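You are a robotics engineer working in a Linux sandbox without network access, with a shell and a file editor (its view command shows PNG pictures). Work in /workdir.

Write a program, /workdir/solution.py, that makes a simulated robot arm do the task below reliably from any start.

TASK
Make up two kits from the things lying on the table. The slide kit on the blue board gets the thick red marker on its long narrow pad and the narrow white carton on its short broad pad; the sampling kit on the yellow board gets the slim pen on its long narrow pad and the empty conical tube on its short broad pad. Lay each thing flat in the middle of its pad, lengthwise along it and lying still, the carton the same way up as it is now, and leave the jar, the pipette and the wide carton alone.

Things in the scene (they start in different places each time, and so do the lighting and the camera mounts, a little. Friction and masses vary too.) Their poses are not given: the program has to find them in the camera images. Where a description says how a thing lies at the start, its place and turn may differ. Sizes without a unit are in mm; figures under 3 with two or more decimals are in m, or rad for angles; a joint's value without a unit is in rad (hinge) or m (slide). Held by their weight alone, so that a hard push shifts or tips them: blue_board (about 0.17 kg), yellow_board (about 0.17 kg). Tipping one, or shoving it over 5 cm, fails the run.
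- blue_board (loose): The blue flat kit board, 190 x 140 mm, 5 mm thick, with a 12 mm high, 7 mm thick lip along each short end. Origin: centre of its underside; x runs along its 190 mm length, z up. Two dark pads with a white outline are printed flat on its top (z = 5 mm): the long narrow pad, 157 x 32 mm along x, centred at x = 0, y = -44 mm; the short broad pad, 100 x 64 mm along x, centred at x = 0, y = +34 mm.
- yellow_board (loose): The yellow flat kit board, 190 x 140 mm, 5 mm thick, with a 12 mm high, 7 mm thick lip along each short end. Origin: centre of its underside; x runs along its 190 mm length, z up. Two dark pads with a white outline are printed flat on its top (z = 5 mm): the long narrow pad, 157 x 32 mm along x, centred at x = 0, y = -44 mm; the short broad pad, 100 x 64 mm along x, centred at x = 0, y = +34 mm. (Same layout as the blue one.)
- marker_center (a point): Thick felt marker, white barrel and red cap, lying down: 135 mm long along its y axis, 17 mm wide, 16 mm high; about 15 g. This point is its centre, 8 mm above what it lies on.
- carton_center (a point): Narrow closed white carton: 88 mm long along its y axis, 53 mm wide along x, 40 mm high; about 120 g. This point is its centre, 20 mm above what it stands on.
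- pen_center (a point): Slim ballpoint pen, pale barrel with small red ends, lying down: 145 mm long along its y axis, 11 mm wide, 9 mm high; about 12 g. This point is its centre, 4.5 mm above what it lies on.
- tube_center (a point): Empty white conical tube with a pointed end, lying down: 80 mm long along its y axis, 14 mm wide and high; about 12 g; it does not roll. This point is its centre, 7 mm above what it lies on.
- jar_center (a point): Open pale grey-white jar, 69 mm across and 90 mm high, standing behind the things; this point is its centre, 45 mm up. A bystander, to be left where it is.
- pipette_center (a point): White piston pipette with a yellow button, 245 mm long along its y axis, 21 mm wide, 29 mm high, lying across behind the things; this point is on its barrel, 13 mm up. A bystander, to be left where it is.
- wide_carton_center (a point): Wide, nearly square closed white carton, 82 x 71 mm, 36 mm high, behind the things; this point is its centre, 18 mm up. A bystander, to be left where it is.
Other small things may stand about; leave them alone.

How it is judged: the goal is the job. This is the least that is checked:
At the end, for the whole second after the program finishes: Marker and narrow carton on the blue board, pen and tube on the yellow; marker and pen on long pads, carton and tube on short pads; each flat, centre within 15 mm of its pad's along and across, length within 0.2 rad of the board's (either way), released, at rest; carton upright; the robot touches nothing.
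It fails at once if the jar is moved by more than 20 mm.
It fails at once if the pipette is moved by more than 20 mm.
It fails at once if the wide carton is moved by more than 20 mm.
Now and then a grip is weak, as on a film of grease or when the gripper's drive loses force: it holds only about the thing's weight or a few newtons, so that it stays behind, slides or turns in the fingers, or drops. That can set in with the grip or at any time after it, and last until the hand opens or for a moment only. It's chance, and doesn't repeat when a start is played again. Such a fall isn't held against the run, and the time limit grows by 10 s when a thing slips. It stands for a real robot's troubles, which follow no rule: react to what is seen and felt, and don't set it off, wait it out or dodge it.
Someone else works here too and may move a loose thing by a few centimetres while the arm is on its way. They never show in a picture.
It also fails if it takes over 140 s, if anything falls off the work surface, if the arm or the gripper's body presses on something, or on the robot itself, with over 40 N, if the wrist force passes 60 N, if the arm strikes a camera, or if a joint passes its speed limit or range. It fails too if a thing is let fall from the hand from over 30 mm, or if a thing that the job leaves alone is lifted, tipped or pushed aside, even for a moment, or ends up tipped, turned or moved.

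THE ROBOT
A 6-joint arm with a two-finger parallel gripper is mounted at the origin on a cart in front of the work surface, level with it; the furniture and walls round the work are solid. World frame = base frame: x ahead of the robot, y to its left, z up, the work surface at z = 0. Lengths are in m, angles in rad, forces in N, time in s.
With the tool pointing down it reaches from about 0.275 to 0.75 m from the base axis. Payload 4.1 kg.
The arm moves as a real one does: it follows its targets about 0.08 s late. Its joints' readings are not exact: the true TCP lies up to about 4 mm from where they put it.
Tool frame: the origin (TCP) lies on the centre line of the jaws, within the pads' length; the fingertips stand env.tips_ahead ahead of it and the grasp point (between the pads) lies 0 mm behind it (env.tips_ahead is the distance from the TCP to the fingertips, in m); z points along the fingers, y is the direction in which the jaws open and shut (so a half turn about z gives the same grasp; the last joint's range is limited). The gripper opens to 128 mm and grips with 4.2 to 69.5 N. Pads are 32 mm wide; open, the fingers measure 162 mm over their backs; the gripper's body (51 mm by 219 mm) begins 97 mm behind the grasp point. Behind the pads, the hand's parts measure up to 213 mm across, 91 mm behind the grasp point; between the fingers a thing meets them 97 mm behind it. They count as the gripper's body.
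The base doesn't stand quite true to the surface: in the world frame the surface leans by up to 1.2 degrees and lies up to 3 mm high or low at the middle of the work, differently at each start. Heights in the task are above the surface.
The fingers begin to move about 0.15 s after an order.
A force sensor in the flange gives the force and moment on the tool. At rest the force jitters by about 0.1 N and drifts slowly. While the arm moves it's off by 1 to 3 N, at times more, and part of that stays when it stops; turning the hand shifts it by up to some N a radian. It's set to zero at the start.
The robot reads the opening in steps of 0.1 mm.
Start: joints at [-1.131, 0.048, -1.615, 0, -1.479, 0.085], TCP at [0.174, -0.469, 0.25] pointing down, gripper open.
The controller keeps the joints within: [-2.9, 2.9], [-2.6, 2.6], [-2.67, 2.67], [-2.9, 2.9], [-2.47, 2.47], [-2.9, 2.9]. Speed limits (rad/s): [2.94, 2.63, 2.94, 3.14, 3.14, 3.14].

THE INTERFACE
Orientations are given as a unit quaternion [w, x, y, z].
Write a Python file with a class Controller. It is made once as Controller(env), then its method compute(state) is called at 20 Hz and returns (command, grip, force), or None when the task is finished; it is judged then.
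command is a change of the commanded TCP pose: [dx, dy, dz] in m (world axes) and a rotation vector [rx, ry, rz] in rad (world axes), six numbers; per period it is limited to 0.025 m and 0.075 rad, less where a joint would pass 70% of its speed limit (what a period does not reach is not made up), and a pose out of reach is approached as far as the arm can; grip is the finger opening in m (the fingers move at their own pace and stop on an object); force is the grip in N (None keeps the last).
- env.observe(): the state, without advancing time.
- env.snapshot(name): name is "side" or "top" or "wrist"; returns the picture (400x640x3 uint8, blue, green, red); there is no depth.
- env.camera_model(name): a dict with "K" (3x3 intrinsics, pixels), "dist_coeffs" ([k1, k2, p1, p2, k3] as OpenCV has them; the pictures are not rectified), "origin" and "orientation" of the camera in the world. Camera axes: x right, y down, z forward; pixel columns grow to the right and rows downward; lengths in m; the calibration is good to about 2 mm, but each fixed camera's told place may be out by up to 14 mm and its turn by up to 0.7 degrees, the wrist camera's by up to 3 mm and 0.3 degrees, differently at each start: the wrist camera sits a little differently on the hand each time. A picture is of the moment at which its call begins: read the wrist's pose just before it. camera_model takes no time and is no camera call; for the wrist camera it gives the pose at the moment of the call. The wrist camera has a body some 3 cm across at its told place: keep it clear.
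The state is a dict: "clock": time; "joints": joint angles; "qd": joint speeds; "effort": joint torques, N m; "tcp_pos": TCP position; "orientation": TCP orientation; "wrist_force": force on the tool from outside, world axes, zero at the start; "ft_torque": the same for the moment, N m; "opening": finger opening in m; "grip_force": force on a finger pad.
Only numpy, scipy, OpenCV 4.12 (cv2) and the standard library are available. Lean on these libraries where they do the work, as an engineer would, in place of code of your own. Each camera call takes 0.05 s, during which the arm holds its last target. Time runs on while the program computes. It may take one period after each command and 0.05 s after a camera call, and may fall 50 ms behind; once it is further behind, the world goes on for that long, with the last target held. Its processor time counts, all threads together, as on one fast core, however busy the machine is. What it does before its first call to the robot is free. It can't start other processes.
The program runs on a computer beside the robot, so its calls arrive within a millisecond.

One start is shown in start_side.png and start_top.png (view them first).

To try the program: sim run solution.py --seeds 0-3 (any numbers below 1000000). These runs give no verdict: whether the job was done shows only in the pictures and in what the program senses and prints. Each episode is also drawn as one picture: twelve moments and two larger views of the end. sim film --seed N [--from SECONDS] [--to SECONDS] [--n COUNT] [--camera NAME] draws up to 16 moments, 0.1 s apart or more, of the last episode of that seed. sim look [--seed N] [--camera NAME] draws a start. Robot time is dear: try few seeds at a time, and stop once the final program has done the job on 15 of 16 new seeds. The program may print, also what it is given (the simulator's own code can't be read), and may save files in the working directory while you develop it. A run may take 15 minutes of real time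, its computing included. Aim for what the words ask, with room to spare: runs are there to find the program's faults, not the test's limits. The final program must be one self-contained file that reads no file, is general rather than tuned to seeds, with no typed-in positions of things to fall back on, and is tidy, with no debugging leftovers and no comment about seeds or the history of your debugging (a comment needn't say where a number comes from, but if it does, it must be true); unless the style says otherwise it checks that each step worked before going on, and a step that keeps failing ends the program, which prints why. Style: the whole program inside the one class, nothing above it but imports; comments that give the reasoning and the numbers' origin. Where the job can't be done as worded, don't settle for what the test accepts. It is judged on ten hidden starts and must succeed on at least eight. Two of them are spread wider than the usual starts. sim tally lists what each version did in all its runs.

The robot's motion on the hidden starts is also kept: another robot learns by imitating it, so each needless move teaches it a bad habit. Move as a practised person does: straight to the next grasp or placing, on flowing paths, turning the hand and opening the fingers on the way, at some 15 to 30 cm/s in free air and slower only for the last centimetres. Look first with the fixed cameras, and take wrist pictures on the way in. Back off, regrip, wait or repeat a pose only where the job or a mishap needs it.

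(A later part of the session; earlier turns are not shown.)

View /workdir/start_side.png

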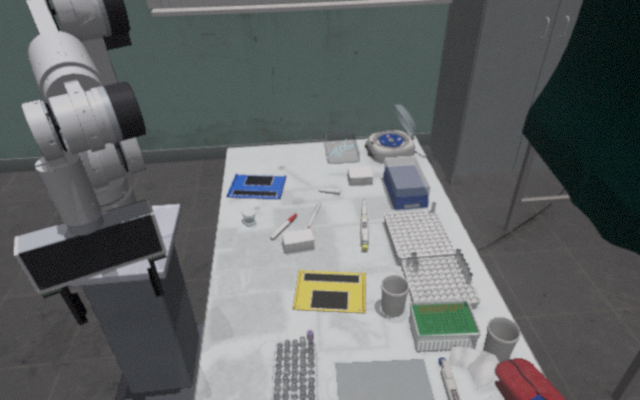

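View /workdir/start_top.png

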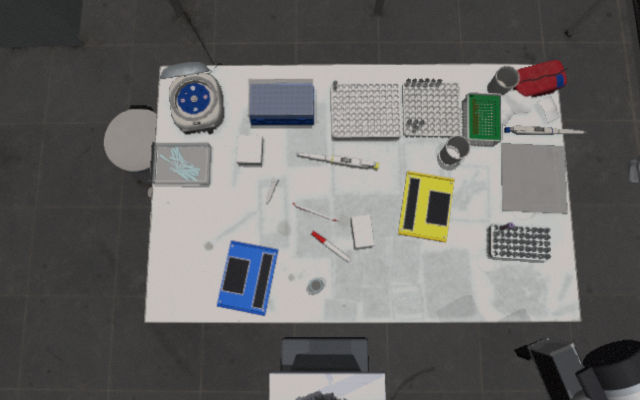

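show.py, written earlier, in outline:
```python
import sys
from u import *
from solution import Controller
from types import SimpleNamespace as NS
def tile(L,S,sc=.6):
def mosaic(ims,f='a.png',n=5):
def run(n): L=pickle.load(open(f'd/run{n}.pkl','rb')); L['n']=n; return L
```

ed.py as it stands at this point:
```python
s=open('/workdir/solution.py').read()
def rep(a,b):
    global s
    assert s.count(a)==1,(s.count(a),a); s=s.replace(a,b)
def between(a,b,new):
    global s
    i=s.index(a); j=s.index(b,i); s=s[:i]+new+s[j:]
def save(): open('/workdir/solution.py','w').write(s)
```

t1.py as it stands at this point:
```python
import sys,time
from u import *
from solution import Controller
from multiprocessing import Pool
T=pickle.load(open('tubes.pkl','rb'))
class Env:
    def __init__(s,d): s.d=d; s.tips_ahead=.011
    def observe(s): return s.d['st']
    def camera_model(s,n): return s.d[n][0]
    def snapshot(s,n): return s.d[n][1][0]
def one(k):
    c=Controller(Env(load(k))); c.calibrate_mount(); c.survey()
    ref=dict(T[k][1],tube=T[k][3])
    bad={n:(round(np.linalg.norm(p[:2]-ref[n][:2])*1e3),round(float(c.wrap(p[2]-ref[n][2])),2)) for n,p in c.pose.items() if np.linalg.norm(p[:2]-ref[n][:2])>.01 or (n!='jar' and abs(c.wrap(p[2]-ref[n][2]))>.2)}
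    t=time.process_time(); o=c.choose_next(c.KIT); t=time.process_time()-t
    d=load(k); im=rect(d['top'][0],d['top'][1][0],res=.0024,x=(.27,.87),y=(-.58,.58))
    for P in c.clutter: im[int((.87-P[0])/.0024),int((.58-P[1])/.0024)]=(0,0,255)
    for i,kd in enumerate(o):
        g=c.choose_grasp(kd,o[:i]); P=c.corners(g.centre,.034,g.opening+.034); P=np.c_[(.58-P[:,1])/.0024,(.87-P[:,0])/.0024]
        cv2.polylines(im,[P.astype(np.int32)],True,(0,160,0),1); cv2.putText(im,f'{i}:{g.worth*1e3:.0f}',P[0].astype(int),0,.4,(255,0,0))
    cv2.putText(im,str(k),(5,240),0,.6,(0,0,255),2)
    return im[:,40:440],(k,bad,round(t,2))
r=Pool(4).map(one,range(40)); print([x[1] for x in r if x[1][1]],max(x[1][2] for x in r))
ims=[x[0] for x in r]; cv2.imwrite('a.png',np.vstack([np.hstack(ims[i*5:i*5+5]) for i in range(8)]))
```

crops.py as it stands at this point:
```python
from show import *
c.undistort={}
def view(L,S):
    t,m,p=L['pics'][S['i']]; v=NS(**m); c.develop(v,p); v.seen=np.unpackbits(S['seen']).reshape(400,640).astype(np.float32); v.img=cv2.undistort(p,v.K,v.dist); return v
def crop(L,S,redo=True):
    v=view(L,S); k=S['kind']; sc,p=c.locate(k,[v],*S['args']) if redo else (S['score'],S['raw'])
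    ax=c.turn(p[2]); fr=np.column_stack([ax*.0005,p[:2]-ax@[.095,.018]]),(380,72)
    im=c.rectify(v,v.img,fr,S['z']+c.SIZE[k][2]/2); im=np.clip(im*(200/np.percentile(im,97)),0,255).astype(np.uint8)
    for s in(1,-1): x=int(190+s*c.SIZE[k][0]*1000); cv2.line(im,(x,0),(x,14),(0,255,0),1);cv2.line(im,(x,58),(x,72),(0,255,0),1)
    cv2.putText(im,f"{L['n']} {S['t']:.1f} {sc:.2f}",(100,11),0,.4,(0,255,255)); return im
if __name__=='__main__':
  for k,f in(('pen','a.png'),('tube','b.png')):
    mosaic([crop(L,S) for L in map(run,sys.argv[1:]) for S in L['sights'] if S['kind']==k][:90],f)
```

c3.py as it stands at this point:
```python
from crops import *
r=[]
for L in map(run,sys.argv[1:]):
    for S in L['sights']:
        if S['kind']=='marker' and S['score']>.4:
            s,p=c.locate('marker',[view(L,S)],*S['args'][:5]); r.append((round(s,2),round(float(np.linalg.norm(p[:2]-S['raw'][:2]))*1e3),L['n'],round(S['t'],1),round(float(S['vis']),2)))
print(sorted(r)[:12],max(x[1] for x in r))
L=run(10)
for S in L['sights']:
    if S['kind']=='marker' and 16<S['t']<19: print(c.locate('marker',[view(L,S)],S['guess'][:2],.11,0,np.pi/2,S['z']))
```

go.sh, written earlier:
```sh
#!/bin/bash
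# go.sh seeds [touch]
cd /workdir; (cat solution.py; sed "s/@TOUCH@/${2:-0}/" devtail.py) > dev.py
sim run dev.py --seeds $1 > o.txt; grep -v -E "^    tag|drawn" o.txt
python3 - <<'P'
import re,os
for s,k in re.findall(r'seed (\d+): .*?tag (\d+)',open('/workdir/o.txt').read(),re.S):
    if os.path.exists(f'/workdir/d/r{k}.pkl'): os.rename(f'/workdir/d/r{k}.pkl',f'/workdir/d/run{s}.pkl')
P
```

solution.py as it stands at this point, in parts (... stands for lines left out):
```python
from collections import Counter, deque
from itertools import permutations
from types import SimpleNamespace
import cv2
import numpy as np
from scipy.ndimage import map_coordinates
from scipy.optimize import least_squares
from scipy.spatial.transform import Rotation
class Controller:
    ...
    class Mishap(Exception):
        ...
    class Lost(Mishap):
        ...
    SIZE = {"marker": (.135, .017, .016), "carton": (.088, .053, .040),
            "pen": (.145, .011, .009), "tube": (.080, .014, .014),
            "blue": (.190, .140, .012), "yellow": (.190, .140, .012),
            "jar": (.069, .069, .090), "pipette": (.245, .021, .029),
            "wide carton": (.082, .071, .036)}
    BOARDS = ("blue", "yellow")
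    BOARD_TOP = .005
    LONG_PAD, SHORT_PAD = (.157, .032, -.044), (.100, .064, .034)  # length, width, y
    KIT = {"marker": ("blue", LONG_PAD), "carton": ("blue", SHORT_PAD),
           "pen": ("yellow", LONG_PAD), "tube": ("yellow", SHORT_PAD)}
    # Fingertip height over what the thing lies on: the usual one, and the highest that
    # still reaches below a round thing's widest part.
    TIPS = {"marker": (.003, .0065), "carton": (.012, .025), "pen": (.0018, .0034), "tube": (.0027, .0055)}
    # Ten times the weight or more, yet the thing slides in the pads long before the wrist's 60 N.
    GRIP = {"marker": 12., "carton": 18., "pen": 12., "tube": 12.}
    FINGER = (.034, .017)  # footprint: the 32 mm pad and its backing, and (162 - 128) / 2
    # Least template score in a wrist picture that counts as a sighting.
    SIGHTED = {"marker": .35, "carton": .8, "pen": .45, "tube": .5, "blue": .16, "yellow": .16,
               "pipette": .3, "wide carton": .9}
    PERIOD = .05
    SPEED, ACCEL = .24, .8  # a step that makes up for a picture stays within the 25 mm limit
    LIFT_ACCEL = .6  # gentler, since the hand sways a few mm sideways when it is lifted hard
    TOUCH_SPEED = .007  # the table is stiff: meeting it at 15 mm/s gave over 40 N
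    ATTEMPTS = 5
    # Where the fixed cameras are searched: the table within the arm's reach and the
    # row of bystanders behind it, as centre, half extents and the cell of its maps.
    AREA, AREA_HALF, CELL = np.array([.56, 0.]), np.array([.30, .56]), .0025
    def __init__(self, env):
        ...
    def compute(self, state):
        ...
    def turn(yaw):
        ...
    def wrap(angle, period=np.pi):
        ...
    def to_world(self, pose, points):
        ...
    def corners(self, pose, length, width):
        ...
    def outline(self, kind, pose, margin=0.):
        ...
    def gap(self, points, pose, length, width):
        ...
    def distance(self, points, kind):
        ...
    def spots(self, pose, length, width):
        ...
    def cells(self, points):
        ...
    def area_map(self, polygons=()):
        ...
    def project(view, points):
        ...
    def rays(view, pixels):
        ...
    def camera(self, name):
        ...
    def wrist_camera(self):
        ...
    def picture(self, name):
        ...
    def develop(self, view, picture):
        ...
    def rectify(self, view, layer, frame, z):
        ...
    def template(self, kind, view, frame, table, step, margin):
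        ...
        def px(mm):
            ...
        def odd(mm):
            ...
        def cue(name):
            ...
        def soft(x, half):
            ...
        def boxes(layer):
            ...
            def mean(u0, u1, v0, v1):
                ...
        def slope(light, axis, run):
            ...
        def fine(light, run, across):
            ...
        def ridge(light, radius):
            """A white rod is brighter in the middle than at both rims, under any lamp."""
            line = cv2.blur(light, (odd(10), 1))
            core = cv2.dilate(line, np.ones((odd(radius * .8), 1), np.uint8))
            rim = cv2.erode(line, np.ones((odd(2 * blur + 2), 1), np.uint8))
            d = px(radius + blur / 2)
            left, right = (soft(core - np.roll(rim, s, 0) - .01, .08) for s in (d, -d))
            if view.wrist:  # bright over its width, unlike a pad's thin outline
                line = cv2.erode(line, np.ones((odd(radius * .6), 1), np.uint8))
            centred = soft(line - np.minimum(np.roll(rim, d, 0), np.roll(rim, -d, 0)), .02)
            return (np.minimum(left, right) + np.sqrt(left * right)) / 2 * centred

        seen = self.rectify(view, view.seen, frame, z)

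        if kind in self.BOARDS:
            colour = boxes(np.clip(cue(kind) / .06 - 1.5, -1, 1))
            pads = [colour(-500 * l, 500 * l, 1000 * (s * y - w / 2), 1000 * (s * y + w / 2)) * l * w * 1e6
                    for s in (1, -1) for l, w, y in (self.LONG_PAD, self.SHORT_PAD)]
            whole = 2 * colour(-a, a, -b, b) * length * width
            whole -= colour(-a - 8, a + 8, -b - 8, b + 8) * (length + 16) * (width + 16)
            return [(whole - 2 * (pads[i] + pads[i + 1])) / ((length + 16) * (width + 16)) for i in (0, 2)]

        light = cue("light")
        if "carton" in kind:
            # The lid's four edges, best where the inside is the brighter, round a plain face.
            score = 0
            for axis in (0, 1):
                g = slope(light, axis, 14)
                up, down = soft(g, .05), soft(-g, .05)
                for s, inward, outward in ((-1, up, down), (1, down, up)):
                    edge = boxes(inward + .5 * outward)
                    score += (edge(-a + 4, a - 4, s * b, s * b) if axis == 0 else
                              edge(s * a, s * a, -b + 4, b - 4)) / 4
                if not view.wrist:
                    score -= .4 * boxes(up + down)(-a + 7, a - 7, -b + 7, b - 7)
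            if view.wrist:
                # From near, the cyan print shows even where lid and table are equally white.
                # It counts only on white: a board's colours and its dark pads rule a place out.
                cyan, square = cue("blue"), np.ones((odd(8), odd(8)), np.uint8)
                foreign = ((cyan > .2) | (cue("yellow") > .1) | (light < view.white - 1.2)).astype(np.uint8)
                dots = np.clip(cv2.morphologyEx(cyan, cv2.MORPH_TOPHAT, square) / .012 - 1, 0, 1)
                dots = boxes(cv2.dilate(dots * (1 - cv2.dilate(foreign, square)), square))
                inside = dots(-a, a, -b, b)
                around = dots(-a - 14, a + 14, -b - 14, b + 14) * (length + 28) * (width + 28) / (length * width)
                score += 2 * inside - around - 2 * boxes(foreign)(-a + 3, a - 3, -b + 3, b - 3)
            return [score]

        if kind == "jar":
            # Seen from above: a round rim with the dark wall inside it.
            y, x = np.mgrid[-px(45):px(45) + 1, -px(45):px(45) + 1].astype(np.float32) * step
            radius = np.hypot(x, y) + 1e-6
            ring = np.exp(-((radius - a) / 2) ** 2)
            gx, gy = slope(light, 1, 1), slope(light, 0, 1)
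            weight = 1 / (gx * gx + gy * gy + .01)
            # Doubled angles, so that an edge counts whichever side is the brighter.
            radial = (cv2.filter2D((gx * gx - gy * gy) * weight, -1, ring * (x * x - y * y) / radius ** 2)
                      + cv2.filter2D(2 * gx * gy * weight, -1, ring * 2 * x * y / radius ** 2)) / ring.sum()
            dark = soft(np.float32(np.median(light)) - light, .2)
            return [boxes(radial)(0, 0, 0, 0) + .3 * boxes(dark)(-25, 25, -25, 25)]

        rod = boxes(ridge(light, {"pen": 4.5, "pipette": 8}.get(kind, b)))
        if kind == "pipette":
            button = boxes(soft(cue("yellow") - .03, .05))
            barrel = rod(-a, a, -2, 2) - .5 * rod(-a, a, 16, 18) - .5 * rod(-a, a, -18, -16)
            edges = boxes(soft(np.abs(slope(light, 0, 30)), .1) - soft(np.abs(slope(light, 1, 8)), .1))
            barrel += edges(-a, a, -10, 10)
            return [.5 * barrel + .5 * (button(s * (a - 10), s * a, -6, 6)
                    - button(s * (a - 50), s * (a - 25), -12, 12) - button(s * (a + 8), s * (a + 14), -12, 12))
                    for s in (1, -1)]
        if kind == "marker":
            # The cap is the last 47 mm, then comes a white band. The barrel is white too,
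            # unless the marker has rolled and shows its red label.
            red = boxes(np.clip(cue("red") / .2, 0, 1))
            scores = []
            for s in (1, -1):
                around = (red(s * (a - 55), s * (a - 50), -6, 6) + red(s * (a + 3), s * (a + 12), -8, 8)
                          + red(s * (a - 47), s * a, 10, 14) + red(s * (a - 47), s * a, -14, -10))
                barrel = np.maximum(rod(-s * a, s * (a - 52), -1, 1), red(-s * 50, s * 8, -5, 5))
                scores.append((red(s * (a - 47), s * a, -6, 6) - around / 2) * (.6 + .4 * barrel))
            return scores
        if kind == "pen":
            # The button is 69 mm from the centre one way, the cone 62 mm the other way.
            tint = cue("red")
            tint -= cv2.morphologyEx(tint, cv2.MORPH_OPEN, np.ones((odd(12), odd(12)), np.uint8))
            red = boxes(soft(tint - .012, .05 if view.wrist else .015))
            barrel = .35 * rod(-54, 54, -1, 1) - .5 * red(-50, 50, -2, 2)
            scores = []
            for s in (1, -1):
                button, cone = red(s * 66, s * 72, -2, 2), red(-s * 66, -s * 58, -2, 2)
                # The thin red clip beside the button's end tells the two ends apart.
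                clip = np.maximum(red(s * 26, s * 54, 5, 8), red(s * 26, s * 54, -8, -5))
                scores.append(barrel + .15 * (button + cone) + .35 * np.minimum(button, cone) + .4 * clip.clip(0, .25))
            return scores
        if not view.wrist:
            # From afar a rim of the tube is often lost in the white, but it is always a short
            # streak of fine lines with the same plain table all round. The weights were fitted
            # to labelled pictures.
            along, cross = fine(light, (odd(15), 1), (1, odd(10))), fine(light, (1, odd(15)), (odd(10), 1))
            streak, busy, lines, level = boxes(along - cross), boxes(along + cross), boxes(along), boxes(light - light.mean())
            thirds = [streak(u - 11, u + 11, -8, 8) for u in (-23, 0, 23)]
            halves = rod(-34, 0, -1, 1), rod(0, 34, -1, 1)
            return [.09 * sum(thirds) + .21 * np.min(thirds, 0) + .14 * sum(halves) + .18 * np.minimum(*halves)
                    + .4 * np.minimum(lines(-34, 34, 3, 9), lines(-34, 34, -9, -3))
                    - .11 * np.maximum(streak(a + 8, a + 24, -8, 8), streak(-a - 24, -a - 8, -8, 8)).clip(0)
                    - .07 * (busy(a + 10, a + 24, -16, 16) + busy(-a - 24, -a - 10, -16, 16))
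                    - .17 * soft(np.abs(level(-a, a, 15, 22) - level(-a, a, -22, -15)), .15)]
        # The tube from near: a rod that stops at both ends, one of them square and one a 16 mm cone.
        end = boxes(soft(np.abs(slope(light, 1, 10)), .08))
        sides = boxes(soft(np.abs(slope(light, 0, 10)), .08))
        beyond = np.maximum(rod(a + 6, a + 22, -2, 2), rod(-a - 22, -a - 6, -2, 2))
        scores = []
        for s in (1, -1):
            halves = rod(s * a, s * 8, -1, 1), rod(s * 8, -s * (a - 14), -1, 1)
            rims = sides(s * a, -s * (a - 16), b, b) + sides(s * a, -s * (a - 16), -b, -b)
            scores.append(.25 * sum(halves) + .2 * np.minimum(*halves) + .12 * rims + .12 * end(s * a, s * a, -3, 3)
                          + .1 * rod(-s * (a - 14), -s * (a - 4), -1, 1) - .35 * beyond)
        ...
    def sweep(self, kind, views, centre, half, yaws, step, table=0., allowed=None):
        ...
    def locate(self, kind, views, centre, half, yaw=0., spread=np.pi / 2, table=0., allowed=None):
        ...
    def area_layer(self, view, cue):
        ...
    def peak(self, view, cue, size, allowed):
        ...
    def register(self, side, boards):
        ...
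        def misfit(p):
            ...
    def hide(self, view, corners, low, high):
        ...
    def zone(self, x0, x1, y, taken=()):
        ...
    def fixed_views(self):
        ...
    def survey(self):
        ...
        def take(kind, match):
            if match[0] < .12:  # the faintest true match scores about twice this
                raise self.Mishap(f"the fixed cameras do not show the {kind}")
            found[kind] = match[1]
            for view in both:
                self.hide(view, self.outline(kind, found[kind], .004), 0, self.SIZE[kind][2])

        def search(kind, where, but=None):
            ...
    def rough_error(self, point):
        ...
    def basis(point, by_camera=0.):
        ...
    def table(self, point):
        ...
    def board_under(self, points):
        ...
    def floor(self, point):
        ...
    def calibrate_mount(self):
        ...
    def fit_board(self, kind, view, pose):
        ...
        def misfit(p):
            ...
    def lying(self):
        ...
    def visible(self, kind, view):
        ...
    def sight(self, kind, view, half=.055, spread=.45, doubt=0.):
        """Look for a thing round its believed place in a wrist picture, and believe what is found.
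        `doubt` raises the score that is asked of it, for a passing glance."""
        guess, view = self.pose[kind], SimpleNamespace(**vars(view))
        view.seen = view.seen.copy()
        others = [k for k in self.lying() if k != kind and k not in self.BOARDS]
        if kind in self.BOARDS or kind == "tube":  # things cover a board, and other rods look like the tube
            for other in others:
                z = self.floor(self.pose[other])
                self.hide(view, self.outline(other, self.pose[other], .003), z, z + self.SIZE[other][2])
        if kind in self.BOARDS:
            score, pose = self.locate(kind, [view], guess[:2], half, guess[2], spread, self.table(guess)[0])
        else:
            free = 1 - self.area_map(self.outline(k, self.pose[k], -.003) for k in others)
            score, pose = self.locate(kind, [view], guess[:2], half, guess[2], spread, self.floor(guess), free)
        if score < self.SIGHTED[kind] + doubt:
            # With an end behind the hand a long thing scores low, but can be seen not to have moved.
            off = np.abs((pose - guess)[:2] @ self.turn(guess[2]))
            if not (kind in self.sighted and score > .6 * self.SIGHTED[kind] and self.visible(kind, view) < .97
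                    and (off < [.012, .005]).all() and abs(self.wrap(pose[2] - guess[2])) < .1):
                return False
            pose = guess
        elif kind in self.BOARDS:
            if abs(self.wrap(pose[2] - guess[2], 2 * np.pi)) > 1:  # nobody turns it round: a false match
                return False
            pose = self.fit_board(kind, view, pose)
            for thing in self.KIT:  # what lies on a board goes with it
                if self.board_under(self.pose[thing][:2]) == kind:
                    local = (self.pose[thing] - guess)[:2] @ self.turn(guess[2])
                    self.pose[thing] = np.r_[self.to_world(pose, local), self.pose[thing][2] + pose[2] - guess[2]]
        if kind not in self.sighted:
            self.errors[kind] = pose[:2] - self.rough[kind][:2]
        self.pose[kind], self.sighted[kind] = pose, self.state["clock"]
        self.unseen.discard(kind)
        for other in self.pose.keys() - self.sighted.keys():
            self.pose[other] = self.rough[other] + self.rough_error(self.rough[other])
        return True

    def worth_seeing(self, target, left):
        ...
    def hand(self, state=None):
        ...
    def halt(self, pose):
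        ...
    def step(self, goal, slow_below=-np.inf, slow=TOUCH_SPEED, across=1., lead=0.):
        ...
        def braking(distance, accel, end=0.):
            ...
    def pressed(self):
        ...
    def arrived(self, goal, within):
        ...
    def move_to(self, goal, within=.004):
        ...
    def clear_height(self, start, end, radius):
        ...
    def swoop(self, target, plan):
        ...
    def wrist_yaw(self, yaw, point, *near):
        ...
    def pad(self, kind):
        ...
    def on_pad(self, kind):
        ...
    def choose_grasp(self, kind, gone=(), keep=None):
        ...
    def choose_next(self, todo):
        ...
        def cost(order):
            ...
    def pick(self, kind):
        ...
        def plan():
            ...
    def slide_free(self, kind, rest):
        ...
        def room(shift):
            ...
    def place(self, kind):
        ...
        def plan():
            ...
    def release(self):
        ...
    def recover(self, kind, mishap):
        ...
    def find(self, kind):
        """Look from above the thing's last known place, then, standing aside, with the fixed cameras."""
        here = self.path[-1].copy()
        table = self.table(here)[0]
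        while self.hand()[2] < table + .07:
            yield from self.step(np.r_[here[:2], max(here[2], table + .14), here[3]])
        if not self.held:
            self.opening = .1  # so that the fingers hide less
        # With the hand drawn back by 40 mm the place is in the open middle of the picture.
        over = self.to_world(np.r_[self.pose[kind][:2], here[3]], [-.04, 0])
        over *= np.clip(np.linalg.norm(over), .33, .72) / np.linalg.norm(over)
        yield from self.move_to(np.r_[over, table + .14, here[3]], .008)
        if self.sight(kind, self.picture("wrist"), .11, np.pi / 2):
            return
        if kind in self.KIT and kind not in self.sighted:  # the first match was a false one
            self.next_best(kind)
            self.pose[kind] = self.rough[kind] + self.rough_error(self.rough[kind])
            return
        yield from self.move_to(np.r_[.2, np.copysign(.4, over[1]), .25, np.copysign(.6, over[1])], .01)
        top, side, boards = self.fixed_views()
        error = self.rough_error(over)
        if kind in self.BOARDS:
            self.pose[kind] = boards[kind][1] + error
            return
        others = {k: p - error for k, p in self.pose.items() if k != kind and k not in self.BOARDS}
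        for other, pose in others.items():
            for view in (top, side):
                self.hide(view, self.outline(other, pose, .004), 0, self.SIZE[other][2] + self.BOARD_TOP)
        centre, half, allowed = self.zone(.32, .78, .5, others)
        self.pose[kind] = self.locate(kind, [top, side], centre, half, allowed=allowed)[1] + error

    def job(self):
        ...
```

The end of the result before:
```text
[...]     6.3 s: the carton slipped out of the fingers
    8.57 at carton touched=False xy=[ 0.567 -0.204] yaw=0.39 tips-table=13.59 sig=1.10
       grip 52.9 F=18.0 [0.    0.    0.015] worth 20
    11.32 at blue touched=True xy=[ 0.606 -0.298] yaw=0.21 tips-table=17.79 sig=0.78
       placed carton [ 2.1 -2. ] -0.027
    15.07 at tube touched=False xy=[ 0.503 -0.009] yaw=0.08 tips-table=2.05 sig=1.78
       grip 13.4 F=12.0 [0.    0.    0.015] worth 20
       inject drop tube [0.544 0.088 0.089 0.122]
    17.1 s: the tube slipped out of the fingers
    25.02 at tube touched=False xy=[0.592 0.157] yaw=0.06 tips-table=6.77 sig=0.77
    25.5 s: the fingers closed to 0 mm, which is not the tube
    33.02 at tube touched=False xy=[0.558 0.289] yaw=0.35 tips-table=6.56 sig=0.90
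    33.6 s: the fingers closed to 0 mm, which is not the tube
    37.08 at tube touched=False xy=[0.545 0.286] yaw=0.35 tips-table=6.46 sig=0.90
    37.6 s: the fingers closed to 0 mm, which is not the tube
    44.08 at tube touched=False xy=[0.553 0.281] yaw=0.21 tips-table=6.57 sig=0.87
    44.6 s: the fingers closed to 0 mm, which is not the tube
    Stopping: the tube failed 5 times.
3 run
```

```bash
cd /workdir; python3 - <<'E'
from show import *
def sub(A,n): return [A[int(i)] for i in np.linspace(0,len(A)-1,min(n,len(A)))]
L=run(13); A=sub([tile(L,S) for S in L['sights'] if 7<S['t']<29 and S['kind']=='carton'],10) 
A+=sub([tile(L,S) for S in L['sights'] if 42<S['t'] and S['kind']=='pen'],5)
L=run(14); A+=[tile(L,S) for S in L['sights'] if 17<S['t']<33 and S['kind']=='tube'][:15]
L=run(10); A+=sub([tile(L,S) for S in L['sights'] if 40.5<S['t']<50 and S['kind']=='pen'],5)
L=run(3); A+=[tile(L,S) for S in L['sights'] if 28<S['t'] and S['kind']=='marker']
L=run(20); A+=[tile(L,S) for S in L['sights'] if 9<S['t']<11 and S['kind']=='marker']
mosaic(A)
E
grep drawn o.txt
```

View /workdir/a.png

```text
seed 10 drawn, picture: /workdir/pics/film_65_10.png
seed 13 drawn, picture: /workdir/pics/film_65_13.png
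seed 14 drawn, picture: /workdir/pics/film_65_14.png
```

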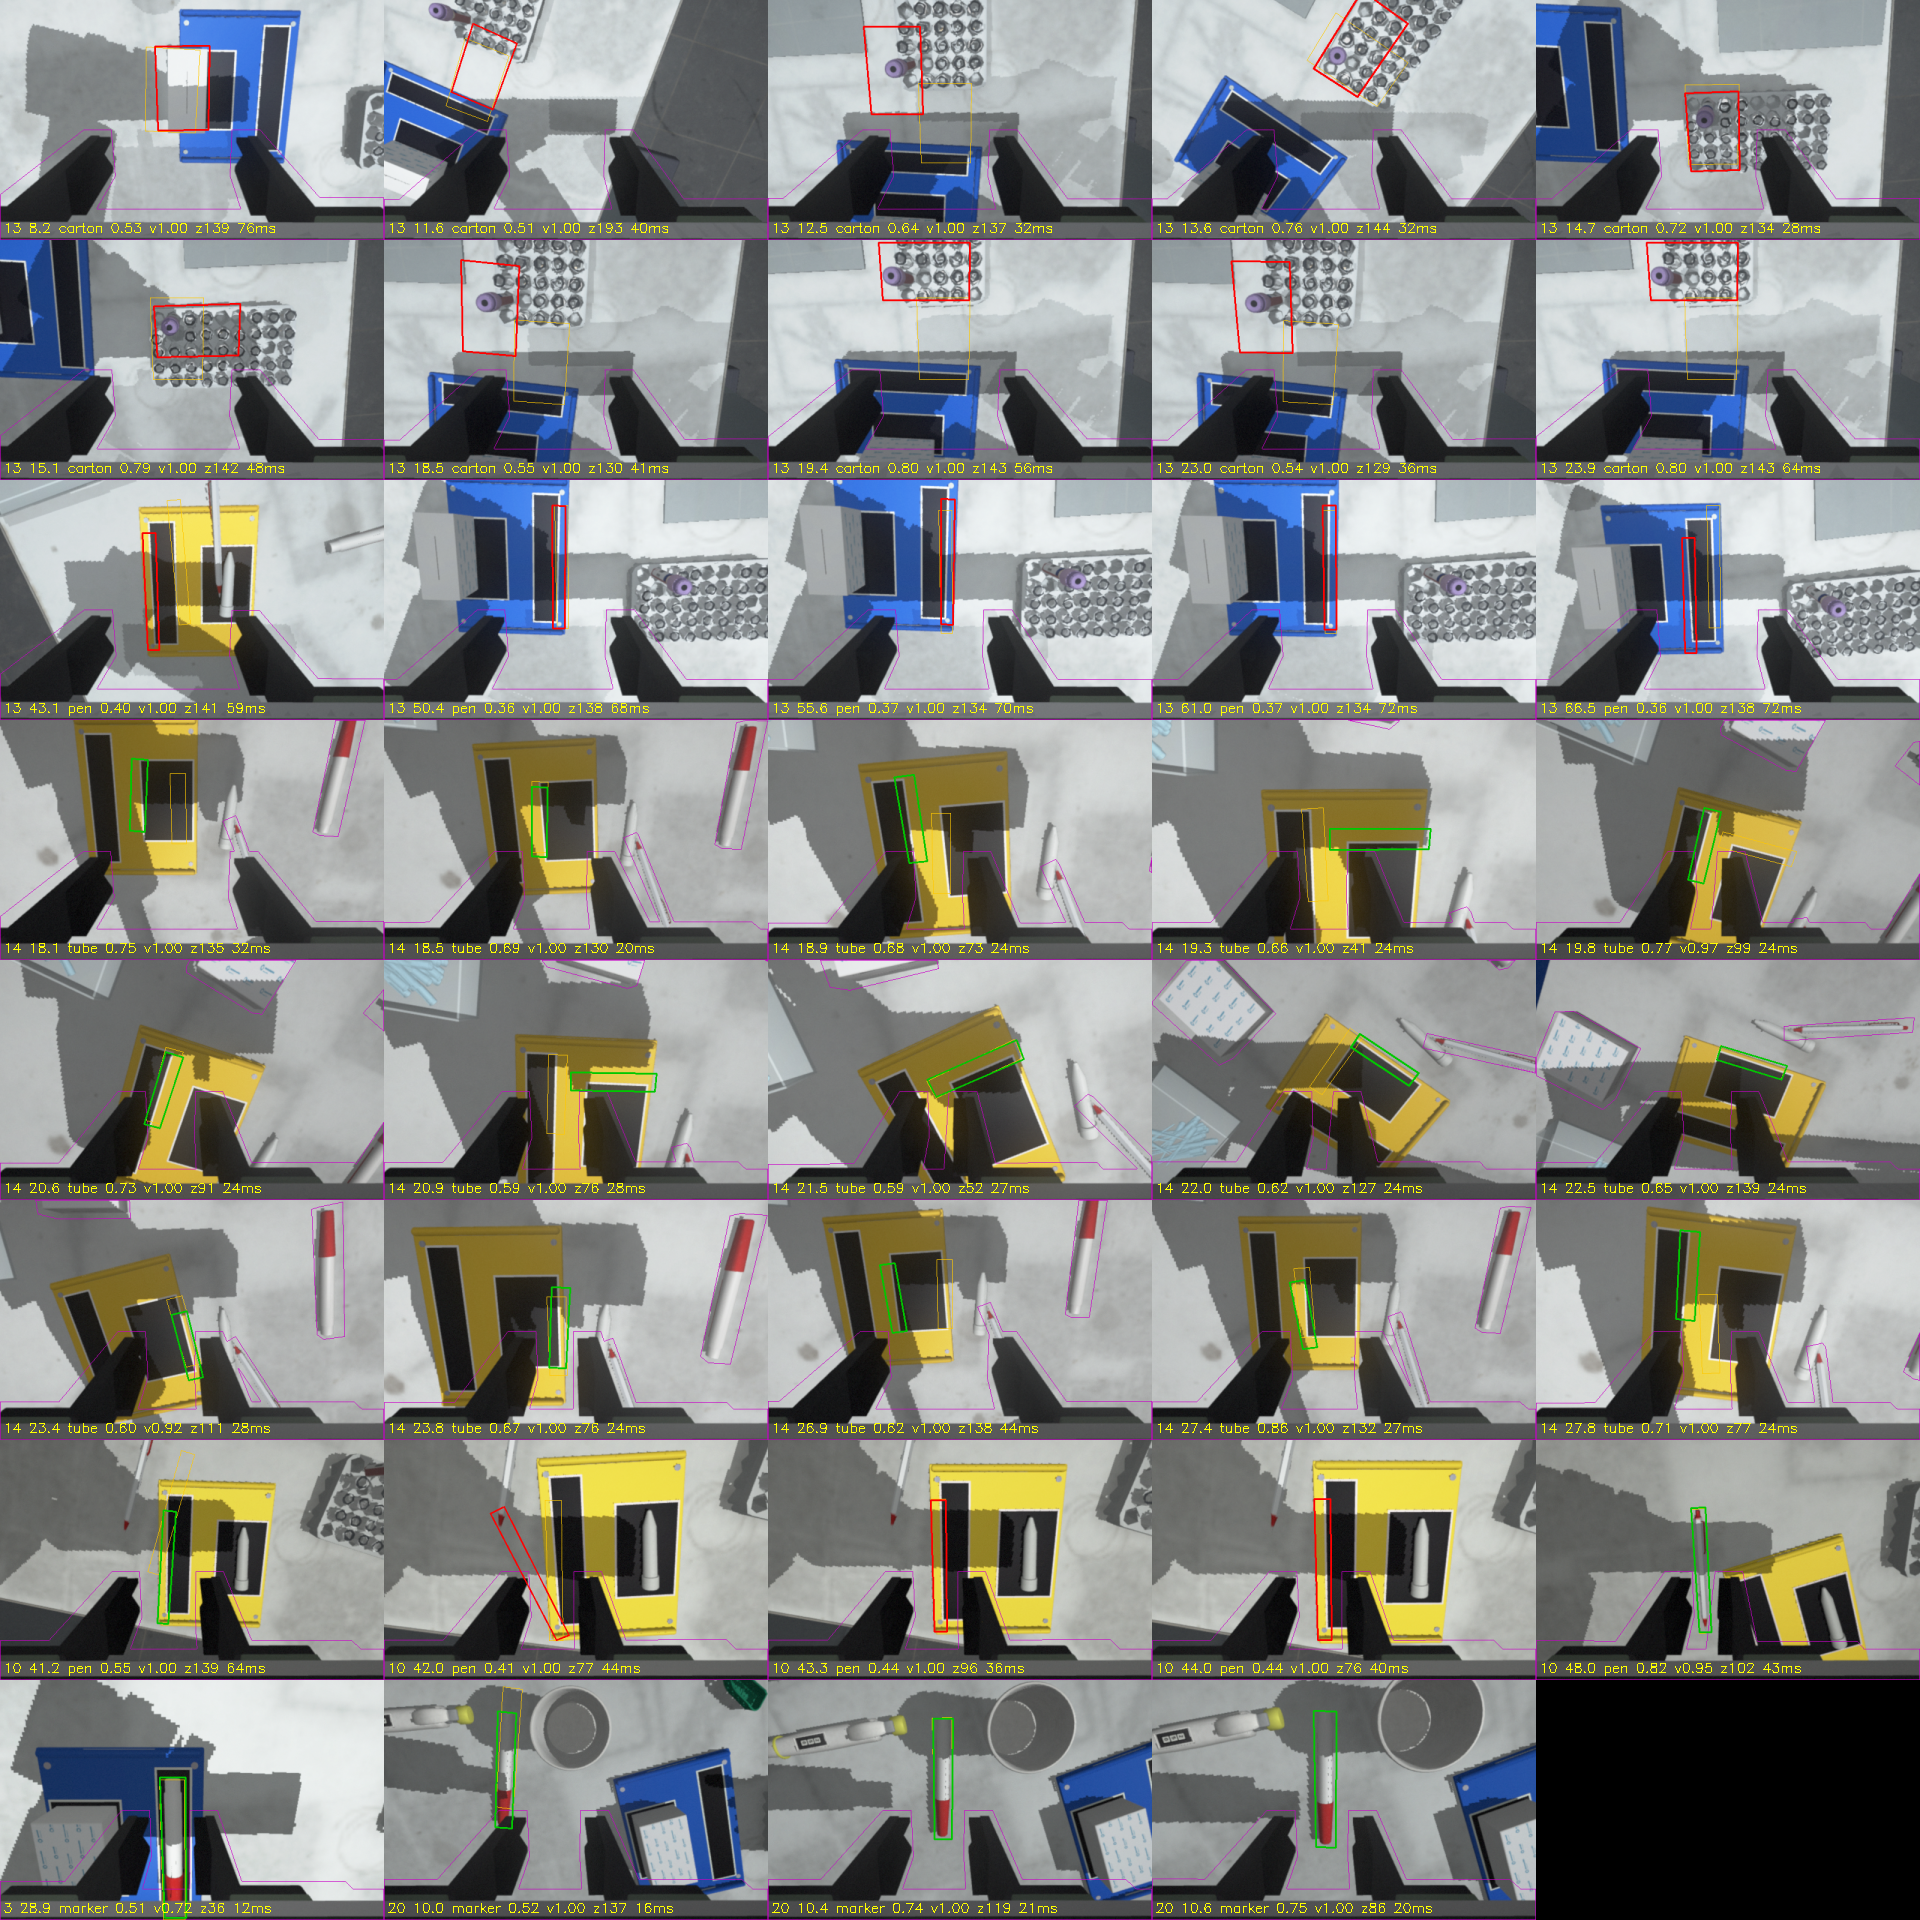

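```bash
cd /workdir; python3 - <<'E'
from ed import *
rep('''            tint = cue("red")
''','''            tint = cue("red").clip(-.01)  # a board's colours count as no red, not as less
''')
rep('''        if not view.wrist:
            # From afar a rim''','''        # The tube is white all through, unlike a strip of a board or the marker's barrel and cap.
        coloured = boxes(((cue("blue") > .1) | (cue("yellow") > .1)).astype(np.float32))(-a + 14, a - 14, -2, 2)
        coloured += 3 * boxes(np.clip(cue("red") / .1 - 1, 0, 1))(-a - 20, a + 20, -4, 4)
        if not view.wrist:
            # From afar a rim''')
rep('''level(-a, a, -22, -15)), .15)]''','''level(-a, a, -22, -15)), .15) - coloured]''')
rep("- .35 * beyond)","- .35 * beyond - coloured)")
between('''        if kind in self.BOARDS or kind == "tube":''','        if score < self.SIGHTED','''        if kind in self.BOARDS:
            for other in others:  # what lies on a board says nothing about it
                z = self.floor(self.pose[other])
                self.hide(view, self.outline(other, self.pose[other], .003), z, z + self.SIZE[other][2])
            score, pose = self.locate(kind, [view], guess[:2], half, guess[2], spread, self.table(guess)[0])
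        else:  # one white thing is not to be taken for another
            free = 1 - self.area_map(self.outline(k, self.pose[k], .002) for k in others)
            score, pose = self.locate(kind, [view], guess[:2], half, guess[2], spread, self.floor(guess), free)
''')
rep('''            if not (kind in self.sighted and score > .6 * self.SIGHTED[kind] and self.visible(kind, view) < .97
                    and (off''','''            if not (kind in ("pen", "marker") and kind in self.sighted and score > .6 * self.SIGHTED[kind]
                    and self.visible(kind, view) < .97 and (off''')
rep('"carton": .8, "pen"','"carton": .95, "pen"')
between('''        here = self.path[-1].copy()
        table = self.table(here)[0]
        while''','''        if kind in self.KIT and kind not in self.sighted''','''        here = self.path[-1].copy()
        table = self.table(here)[0]
        high = table + .2  # from here the picture takes in 0.15 m all round
        while self.hand()[2] < table + .07:
            yield from self.step(np.r_[here[:2], high, here[3]])
        if not self.held:
            self.opening = .128  # wide open, the fingers hide least
        over = self.pose[kind][:2]
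        over = over * np.clip(np.linalg.norm(over), .33, .7) / np.linalg.norm(over)
        yield from self.move_to(np.r_[over, high, here[3]], .01)
        if self.sight(kind, self.picture("wrist"), .12, np.pi / 2):
            return
''')
rep('''        centre, half, allowed = self.zone(.32, .78, .5, others)
        self.pose[kind] = self.locate(kind, [top, side], centre, half, allowed=allowed)[1] + error
''','''        score, pose = self.locate(kind, [top, side], over, .2, allowed=self.zone(.32, .78, .5, others)[2])
        if score < self.FAINTEST:
            raise self.Mishap(f"no camera finds the {kind}")
        self.pose[kind] = pose + error
''')
rep('''            if match[0] < .12:  # the faintest true match scores about twice this
''','''            if match[0] < self.FAINTEST:
''')
rep('''    PERIOD = .05
''','''    FAINTEST = .12  # the same for the fixed cameras, where a true match scores over .2
    PERIOD = .05
''')
save()
E
OMP_NUM_THREADS=1 OPENBLAS_NUM_THREADS=1 python3 t1.py; cat > c3.py <<'E'
from crops import *
from multiprocessing import Pool
def f(n):
    L=run(n); r=[]
    for S in L['sights']:
        if S['kind'] in('tube','pen'):
            s,p=c.locate(S['kind'],[view(L,S)],*S['args'][:5]); r.append((S['kind'],round(s,2),round(S['score'],2),round(float(np.linalg.norm(p[:2]-S['raw'][:2]))*1e3),n,round(S['t'],1),round(float(S['vis']),2)))
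    return r
r=sum(Pool(4).map(f,sys.argv[1:]),[])
for x in sorted(r):
    if x[1]<.55 or x[3]>4: print(x,end=' ')
E
python3 c3.py 2 5 6 7 8 9 11 12 20 23 24 26; echo; echo; python3 c3.py 10 14;  ./go.sh 14-16 0 "carton=.15,pen=.16,marker=.12,tube=.12"
```

```text
[(15, {'tube': (10, 0.43)}, 0.02), (18, {'tube': (10, -0.03)}, 0.03), (23, {'tube': (11, -0.11)}, 0.06)] 0.06
('pen', 0.27, 0.21, 0, '9', 23.2, 0.85) ('pen', 0.4, 0.3, 7, '7', 28.3, 0.87) ('pen', 0.42, 0.32, 0, '5', 24.9, 0.85) ('pen', 0.43, 0.44, 0, '12', 28.0, 0.95) ('pen', 0.53, 0.43, 7, '9', 29.3, 0.95) ('pen', 0.65, 0.57, 8, '2', 9.5, 0.9) ('pen', 0.68, 0.58, 7, '9', 16.3, 1.0) ('pen', 0.74, 0.67, 7, '7', 29.2, 1.0) ('pen', 0.75, 0.66, 7, '7', 28.8, 1.0) ('pen', 0.89, 0.82, 7, '6', 23.1, 0.9) ('pen', 0.91, 0.82, 6, '8', 24.5, 0.9) ('tube', 0.39, 0.39, 0, '24', 11.6, 1.0) ('tube', 0.51, 0.51, 0, '23', 6.9, 1.0) 

('pen', 0.29, 0.38, 22, '10', 42.4, 0.9) ('pen', 0.29, 0.41, 22, '10', 42.0, 1.0) ('pen', 0.3, 0.4, 6, '10', 44.5, 1.0) ('pen', 0.3, 0.42, 3, '10', 43.6, 1.0) ('pen', 0.3, 0.44, 3, '10', 43.3, 1.0) ('pen', 0.3, 0.44, 8, '10', 44.0, 1.0) ('pen', 0.31, 0.45, 9, '10', 42.9, 1.0) ('pen', 0.31, 0.49, 7, '10', 41.7, 1.0) ('pen', 0.39, 0.55, 120, '10', 41.2, 1.0) ('pen', 0.47, 0.47, 0, '10', 53.3, 0.55) ('tube', 0.34, 0.69, 16, '14', 18.5, 1.0) ('tube', 0.35, 0.86, 26, '14', 27.4, 1.0) ('tube', 0.39, 0.67, 31, '14', 46.0, 1.0) ('tube', 0.39, 0.7, 16, '14', 39.0, 1.0) ('tube', 0.39, 0.75, 51, '14', 39.9, 1.0) ('tube', 0.4, 0.71, 16, '14', 35.4, 1.0) ('tube', 0.41, 0.73, 16, '14', 35.0, 1.0) ('tube', 0.41, 0.79, 34, '14', 30.7, 1.0) ('tube', 0.43, 0.64, 55, '14', 29.8, 1.0) ('tube', 0.43, 0.7, 2, '14', 39.4, 1.0) ('tube', 0.45, 0.7, 26, '14', 41.5, 1.0) ('tube', 0.47, 0.69, 11, '14', 42.3, 1.0) ('tube', 0.47, 0.74, 13, '14', 40.3, 1.0) ('tube', 0.48, 0.65, 21, '14', 41.8, 1.0) ('tube', 0.48, 0.77, 93, '14', 19.8, 0.97) ('tube', 0.49, 0.7, 9, '14', 35.9, 1.0) ('tube', 0.49, 0.72, 16, '14', 40.8, 1.0) ('tube',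 0.5, 0.59, 65, '14', 20.9, 1.0) ('tube', 0.5, 0.68, 11, '14', 18.9, 1.0) ('tube', 0.5, 0.71, 8, '14', 31.7, 1.0) ('tube', 0.51, 0.77, 11, '14', 30.9, 1.0) ('tube', 0.52, 0.68, 20, '14', 42.5, 1.0) ('tube', 0.52, 0.73, 4, '14', 28.6, 1.0) ('tube', 0.53, 0.71, 41, '14', 27.8, 1.0) ('tube', 0.55, 0.64, 10, '14', 28.2, 1.0) ('tube', 0.55, 0.78, 9, '14', 31.2, 1.0) ('tube', 0.56, 0.69, 12, '14', 41.2, 1.0) ('tube', 0.56, 0.72, 42, '14', 30.2, 1.0) ('tube', 0.56, 0.75, 67, '14', 28.9, 1.0) ('tube', 0.56, 0.77, 9, '14', 31.4, 1.0) ('tube', 0.58, 0.75, 110, '14', 18.1, 1.0) ('tube', 0.59, 0.59, 63, '14', 21.5, 1.0) ('tube', 0.62, 0.62, 106, '14', 26.9, 1.0) ('tube', 0.62, 0.66, 66, '14', 19.3, 1.0) seed 14: ran (56.72 s, 1.57 s of it while the program computed)
  peaks (forces smoothed over 0.04 s; joint_speed as a share of its limit): {'wrist_N': 20.77, 'joint_speed': 0.44}
  printed:
    4.77 at carton touched=False xy=[ 0.537 -0.141] yaw=0.52 tips-table=13.50 sig=3.45
       grip 52.9 F=18.0 [0.    0.    0.015] worth 20
       inject drop carton [ 0.547 -0.16   0.093  0.488]
    6.4 s: the carton slipped out of the fingers
    9.17 at carton touched=False xy=[ 0.566 -0.204] yaw=0.39 tips-table=13.65 sig=1.11
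       grip 52.9 F=18.0 [0.    0.    0.015] worth 20
    11.92 at blue touched=True xy=[ 0.606 -0.298] yaw=0.21 tips-table=17.18 sig=0.78
       placed carton [ 2.2 -2. ] -0.027
    15.67 at tube touched=False xy=[ 0.503 -0.008] yaw=0.08 tips-table=2.08 sig=1.78
       grip 13.4 F=12.0 [0.    0.    0.015] worth 20
       inject drop tube [0.544 0.088 0.089 0.122]
    17.7 s: the tube slipped out of the fingers
    22.32 at tube touched=False xy=[0.592 0.088] yaw=-0.02 tips-table=1.66 sig=0.83
       grip 16.8 F=11.6 [0.008 0.    0.015] worth -3
    23.4 s: the tube slipped out of the fingers
    26.92 at tube touched=False xy=[0.586 0.244] yaw=-0.09 tips-table=6.50 sig=0.92
       grip 13.4 F=12.0 [0.    0.    0.015] worth 20
    29.82 at yellow touched=False xy=[0.592 0.189] yaw=0.12 tips-table=6.75 sig=0.69
       placed tube [-1.  1.] -0.0
    32.2 s: the wrist camera does not find the pen
    34.82 at pen touched=False xy=[0.542 0.098] yaw=-0.13 tips-table=2.41 sig=0.76
       grip 9.0 F=11.8 [-0.03  0.    0.01] worth 11
       inject drop pen [ 0.548  0.11   0.083 -0.114]
    36.4 s: the pen slipped out of the fingers
    40.12 at pen touched=False xy=[0.525 0.197] yaw=0.09 tips-table=4.42 sig=0.78
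       grip 10.1 F=12.0 [0.015 0.    0.015] worth 5
    43.07 at yellow touched=False xy=[0.572 0.275] yaw=0.06 tips-table=5.35 sig=0.74
       placed pen [-4.  2.] 0.033
    46.02 at marker touched=False xy=[ 0.647 -0.003] yaw=0.04 tips-table=3.64 sig=0.66
       grip 15.5 F=12.0 [0.    0.    0.015] worth 20
       inject drop marker [ 0.63  -0.261  0.139  0.163]
    48.5 s: the marker slipped out of the fingers
    51.67 at marker touched=False xy=[ 0.643 -0.435] yaw=0.22 tips-table=2.35 sig=0.93
       grip 15.4 F=12.0 [0.    0.    0.004] worth 7
    54.37 at blue touched=False xy=[ 0.621 -0.374] yaw=0.21 tips-table=7.99 sig=0.83
       placed marker [ 1. -1.] -0.018
    Both kits are made up.
seed 15: ran (53.34 s, 1.64 s of it while the program computed)
  peaks (forces smoothed over 0.04 s; joint_speed as a share of its limit): {'wrist_N': 18.65, 'joint_speed': 0.34}
  printed:
    5.29 at carton touched=False xy=[ 0.585 -0.063] yaw=-1.36 tips-table=13.57 sig=1.71
       grip 52.9 F=18.0 [0.    0.    0.015] worth 20
       inject drop carton [ 0.488  0.217  0.101 -0.639]
    7.9 s: the carton slipped out of the fingers
    10.64 at carton touched=False xy=[0.459 0.29 ] yaw=-0.55 tips-table=18.40 sig=1.11
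       grip 53.2 F=17.8 [-0.006  0.     0.015] worth 20
    12.99 at blue touched=True xy=[0.432 0.356] yaw=-0.28 tips-table=19.62 sig=1.14
       placed carton [ 2.6 -1.1] -0.0
    16.34 at pen touched=True xy=[0.62  0.142] yaw=-0.66 tips-table=1.45 sig=1.33
       grip 9.4 F=12.0 [0.    0.    0.015] worth 17
       inject drop pen [ 0.548 -0.057  0.088 -0.337]
    18.6 s: the pen slipped out of the fingers
    22.69 at pen touched=False xy=[ 0.53  -0.087] yaw=-0.26 tips-table=-0.40 sig=0.61
       grip 8.7 F=12.0 [0.    0.    0.015] worth 20
    25.69 at yellow touched=False xy=[ 0.49  -0.205] yaw=-0.10 tips-table=5.13 sig=0.82
       placed pen [0. 2.] 0.0
    28.39 at marker touched=False xy=[ 0.702 -0.152] yaw=-0.24 tips-table=3.69 sig=0.81
       grip 15.5 F=12.0 [0.    0.    0.015] worth 20
       inject drop marker [ 0.477  0.182  0.088 -0.274]
    31.8 s: the marker slipped out of the fingers
    35.19 at marker touched=False xy=[0.423 0.193] yaw=-0.15 tips-table=2.68 sig=0.85
       grip 15.5 F=12.0 [0.   0.   0.01] worth 14
    38.24 at blue touched=False xy=[0.416 0.28 ] yaw=-0.28 tips-table=8.08 sig=0.88
       placed marker [0. 1.] -0.018
    41.79 at tube touched=False xy=[0.66  0.219] yaw=0.11 tips-table=3.36 sig=0.52
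       grip 13.4 F=12.0 [0.    0.    0.015] worth 20
       inject drop tube [ 0.521 -0.173  0.089 -0.057]
    45.0 s: the tube slipped out of the fingers
    48.44 at tube touched=False xy=[ 0.497 -0.269] yaw=-0.06 tips-table=6.52 sig=0.74
       grip 13.4 F=12.0 [0.    0.    0.015] worth 17
    51.04 at yellow touched=False xy=[ 0.483 -0.283] yaw=-0.10 tips-table=7.16 sig=0.77
       placed tube [1.  2.1] 0.06
    Both kits are made up.
seed 16: ran (56.14 s, 1.79 s of it while the program computed)
  peaks (forces smoothed over 0.04 s; joint_speed as a share of its limit): {'wrist_N': 13.67, 'joint_speed': 0.48}; upsets: ['marker was moved 20 mm at 3.4 s']
  printed:
    6.28 at pen touched=True xy=[0.592 0.004] yaw=0.71 tips-table=1.18 sig=2.03
       grip 9.3 F=12.0 [0.    0.    0.015] worth 20
       inject drop pen [0.517 0.251 0.09  0.386]
    8.9 s: the pen slipped out of the fingers
    12.79 at pen touched=False xy=[0.469 0.396] yaw=0.40 tips-table=4.58 sig=0.79
       grip 9.3 F=12.0 [0.    0.    0.015] worth 20
    15.49 at yellow touched=False xy=[0.474 0.392] yaw=0.21 tips-table=5.16 sig=0.77
       placed pen [-2.  3.] 0.0
    19.44 at tube touched=False xy=[0.467 0.071] yaw=-0.43 tips-table=3.32 sig=0.72
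       grip 13.4 F=12.0 [0.    0.    0.015] worth 20
       inject drop tube [ 0.48  0.21  0.09 -0.07]
    21.5 s: the tube slipped out of the fingers
    25.09 at tube touched=False xy=[0.5   0.248] yaw=0.14 tips-table=1.62 sig=0.54
       grip 13.4 F=12.0 [0.    0.    0.004] worth 3
    27.89 at yellow touched=False xy=[0.49  0.315] yaw=0.20 tips-table=7.24 sig=0.60
       placed tube [-1.  2.] 0.03
    30.69 at carton touched=False xy=[0.6   0.142] yaw=1.52 tips-table=13.76 sig=0.43
       grip 52.9 F=18.0 [0.    0.    0.015] worth 20
       inject drop carton [ 0.526 -0.182  0.104  0.392]
    33.5 s: the carton slipped out of the fingers
    36.19 at carton touched=False xy=[ 0.492 -0.253] yaw=0.20 tips-table=13.92 sig=0.66
       grip 52.9 F=18.0 [-0.012  0.     0.015] worth 11
    38.64 at blue touched=True xy=[ 0.483 -0.324] yaw=-0.09 tips-table=17.62 sig=0.73
       placed carton [ 5.5 -2.4] -0.0
    41.19 at marker touched=False xy=[ 0.636 -0.249] yaw=-0.02 tips-table=3.40 sig=0.67
       grip 15.6 F=12.0 [0.03  0.    0.015] worth 17
       inject drop marker [ 0.573 -0.331  0.138 -0.056]
    43.4 s: the marker slipped out of the fingers
    51.29 at marker touched=False xy=[ 0.497 -0.384] yaw=-0.12 tips-table=7.57 sig=0.78
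       grip 15.5 F=12.0 [0.    0.    0.004] worth 1
    53.79 at blue touched=False xy=[ 0.486 -0.403] yaw=-0.08 tips-table=8.15 sig=0.82
       placed marker [-0. -1.] 0.0
    Both kits are made up.
3 run
```

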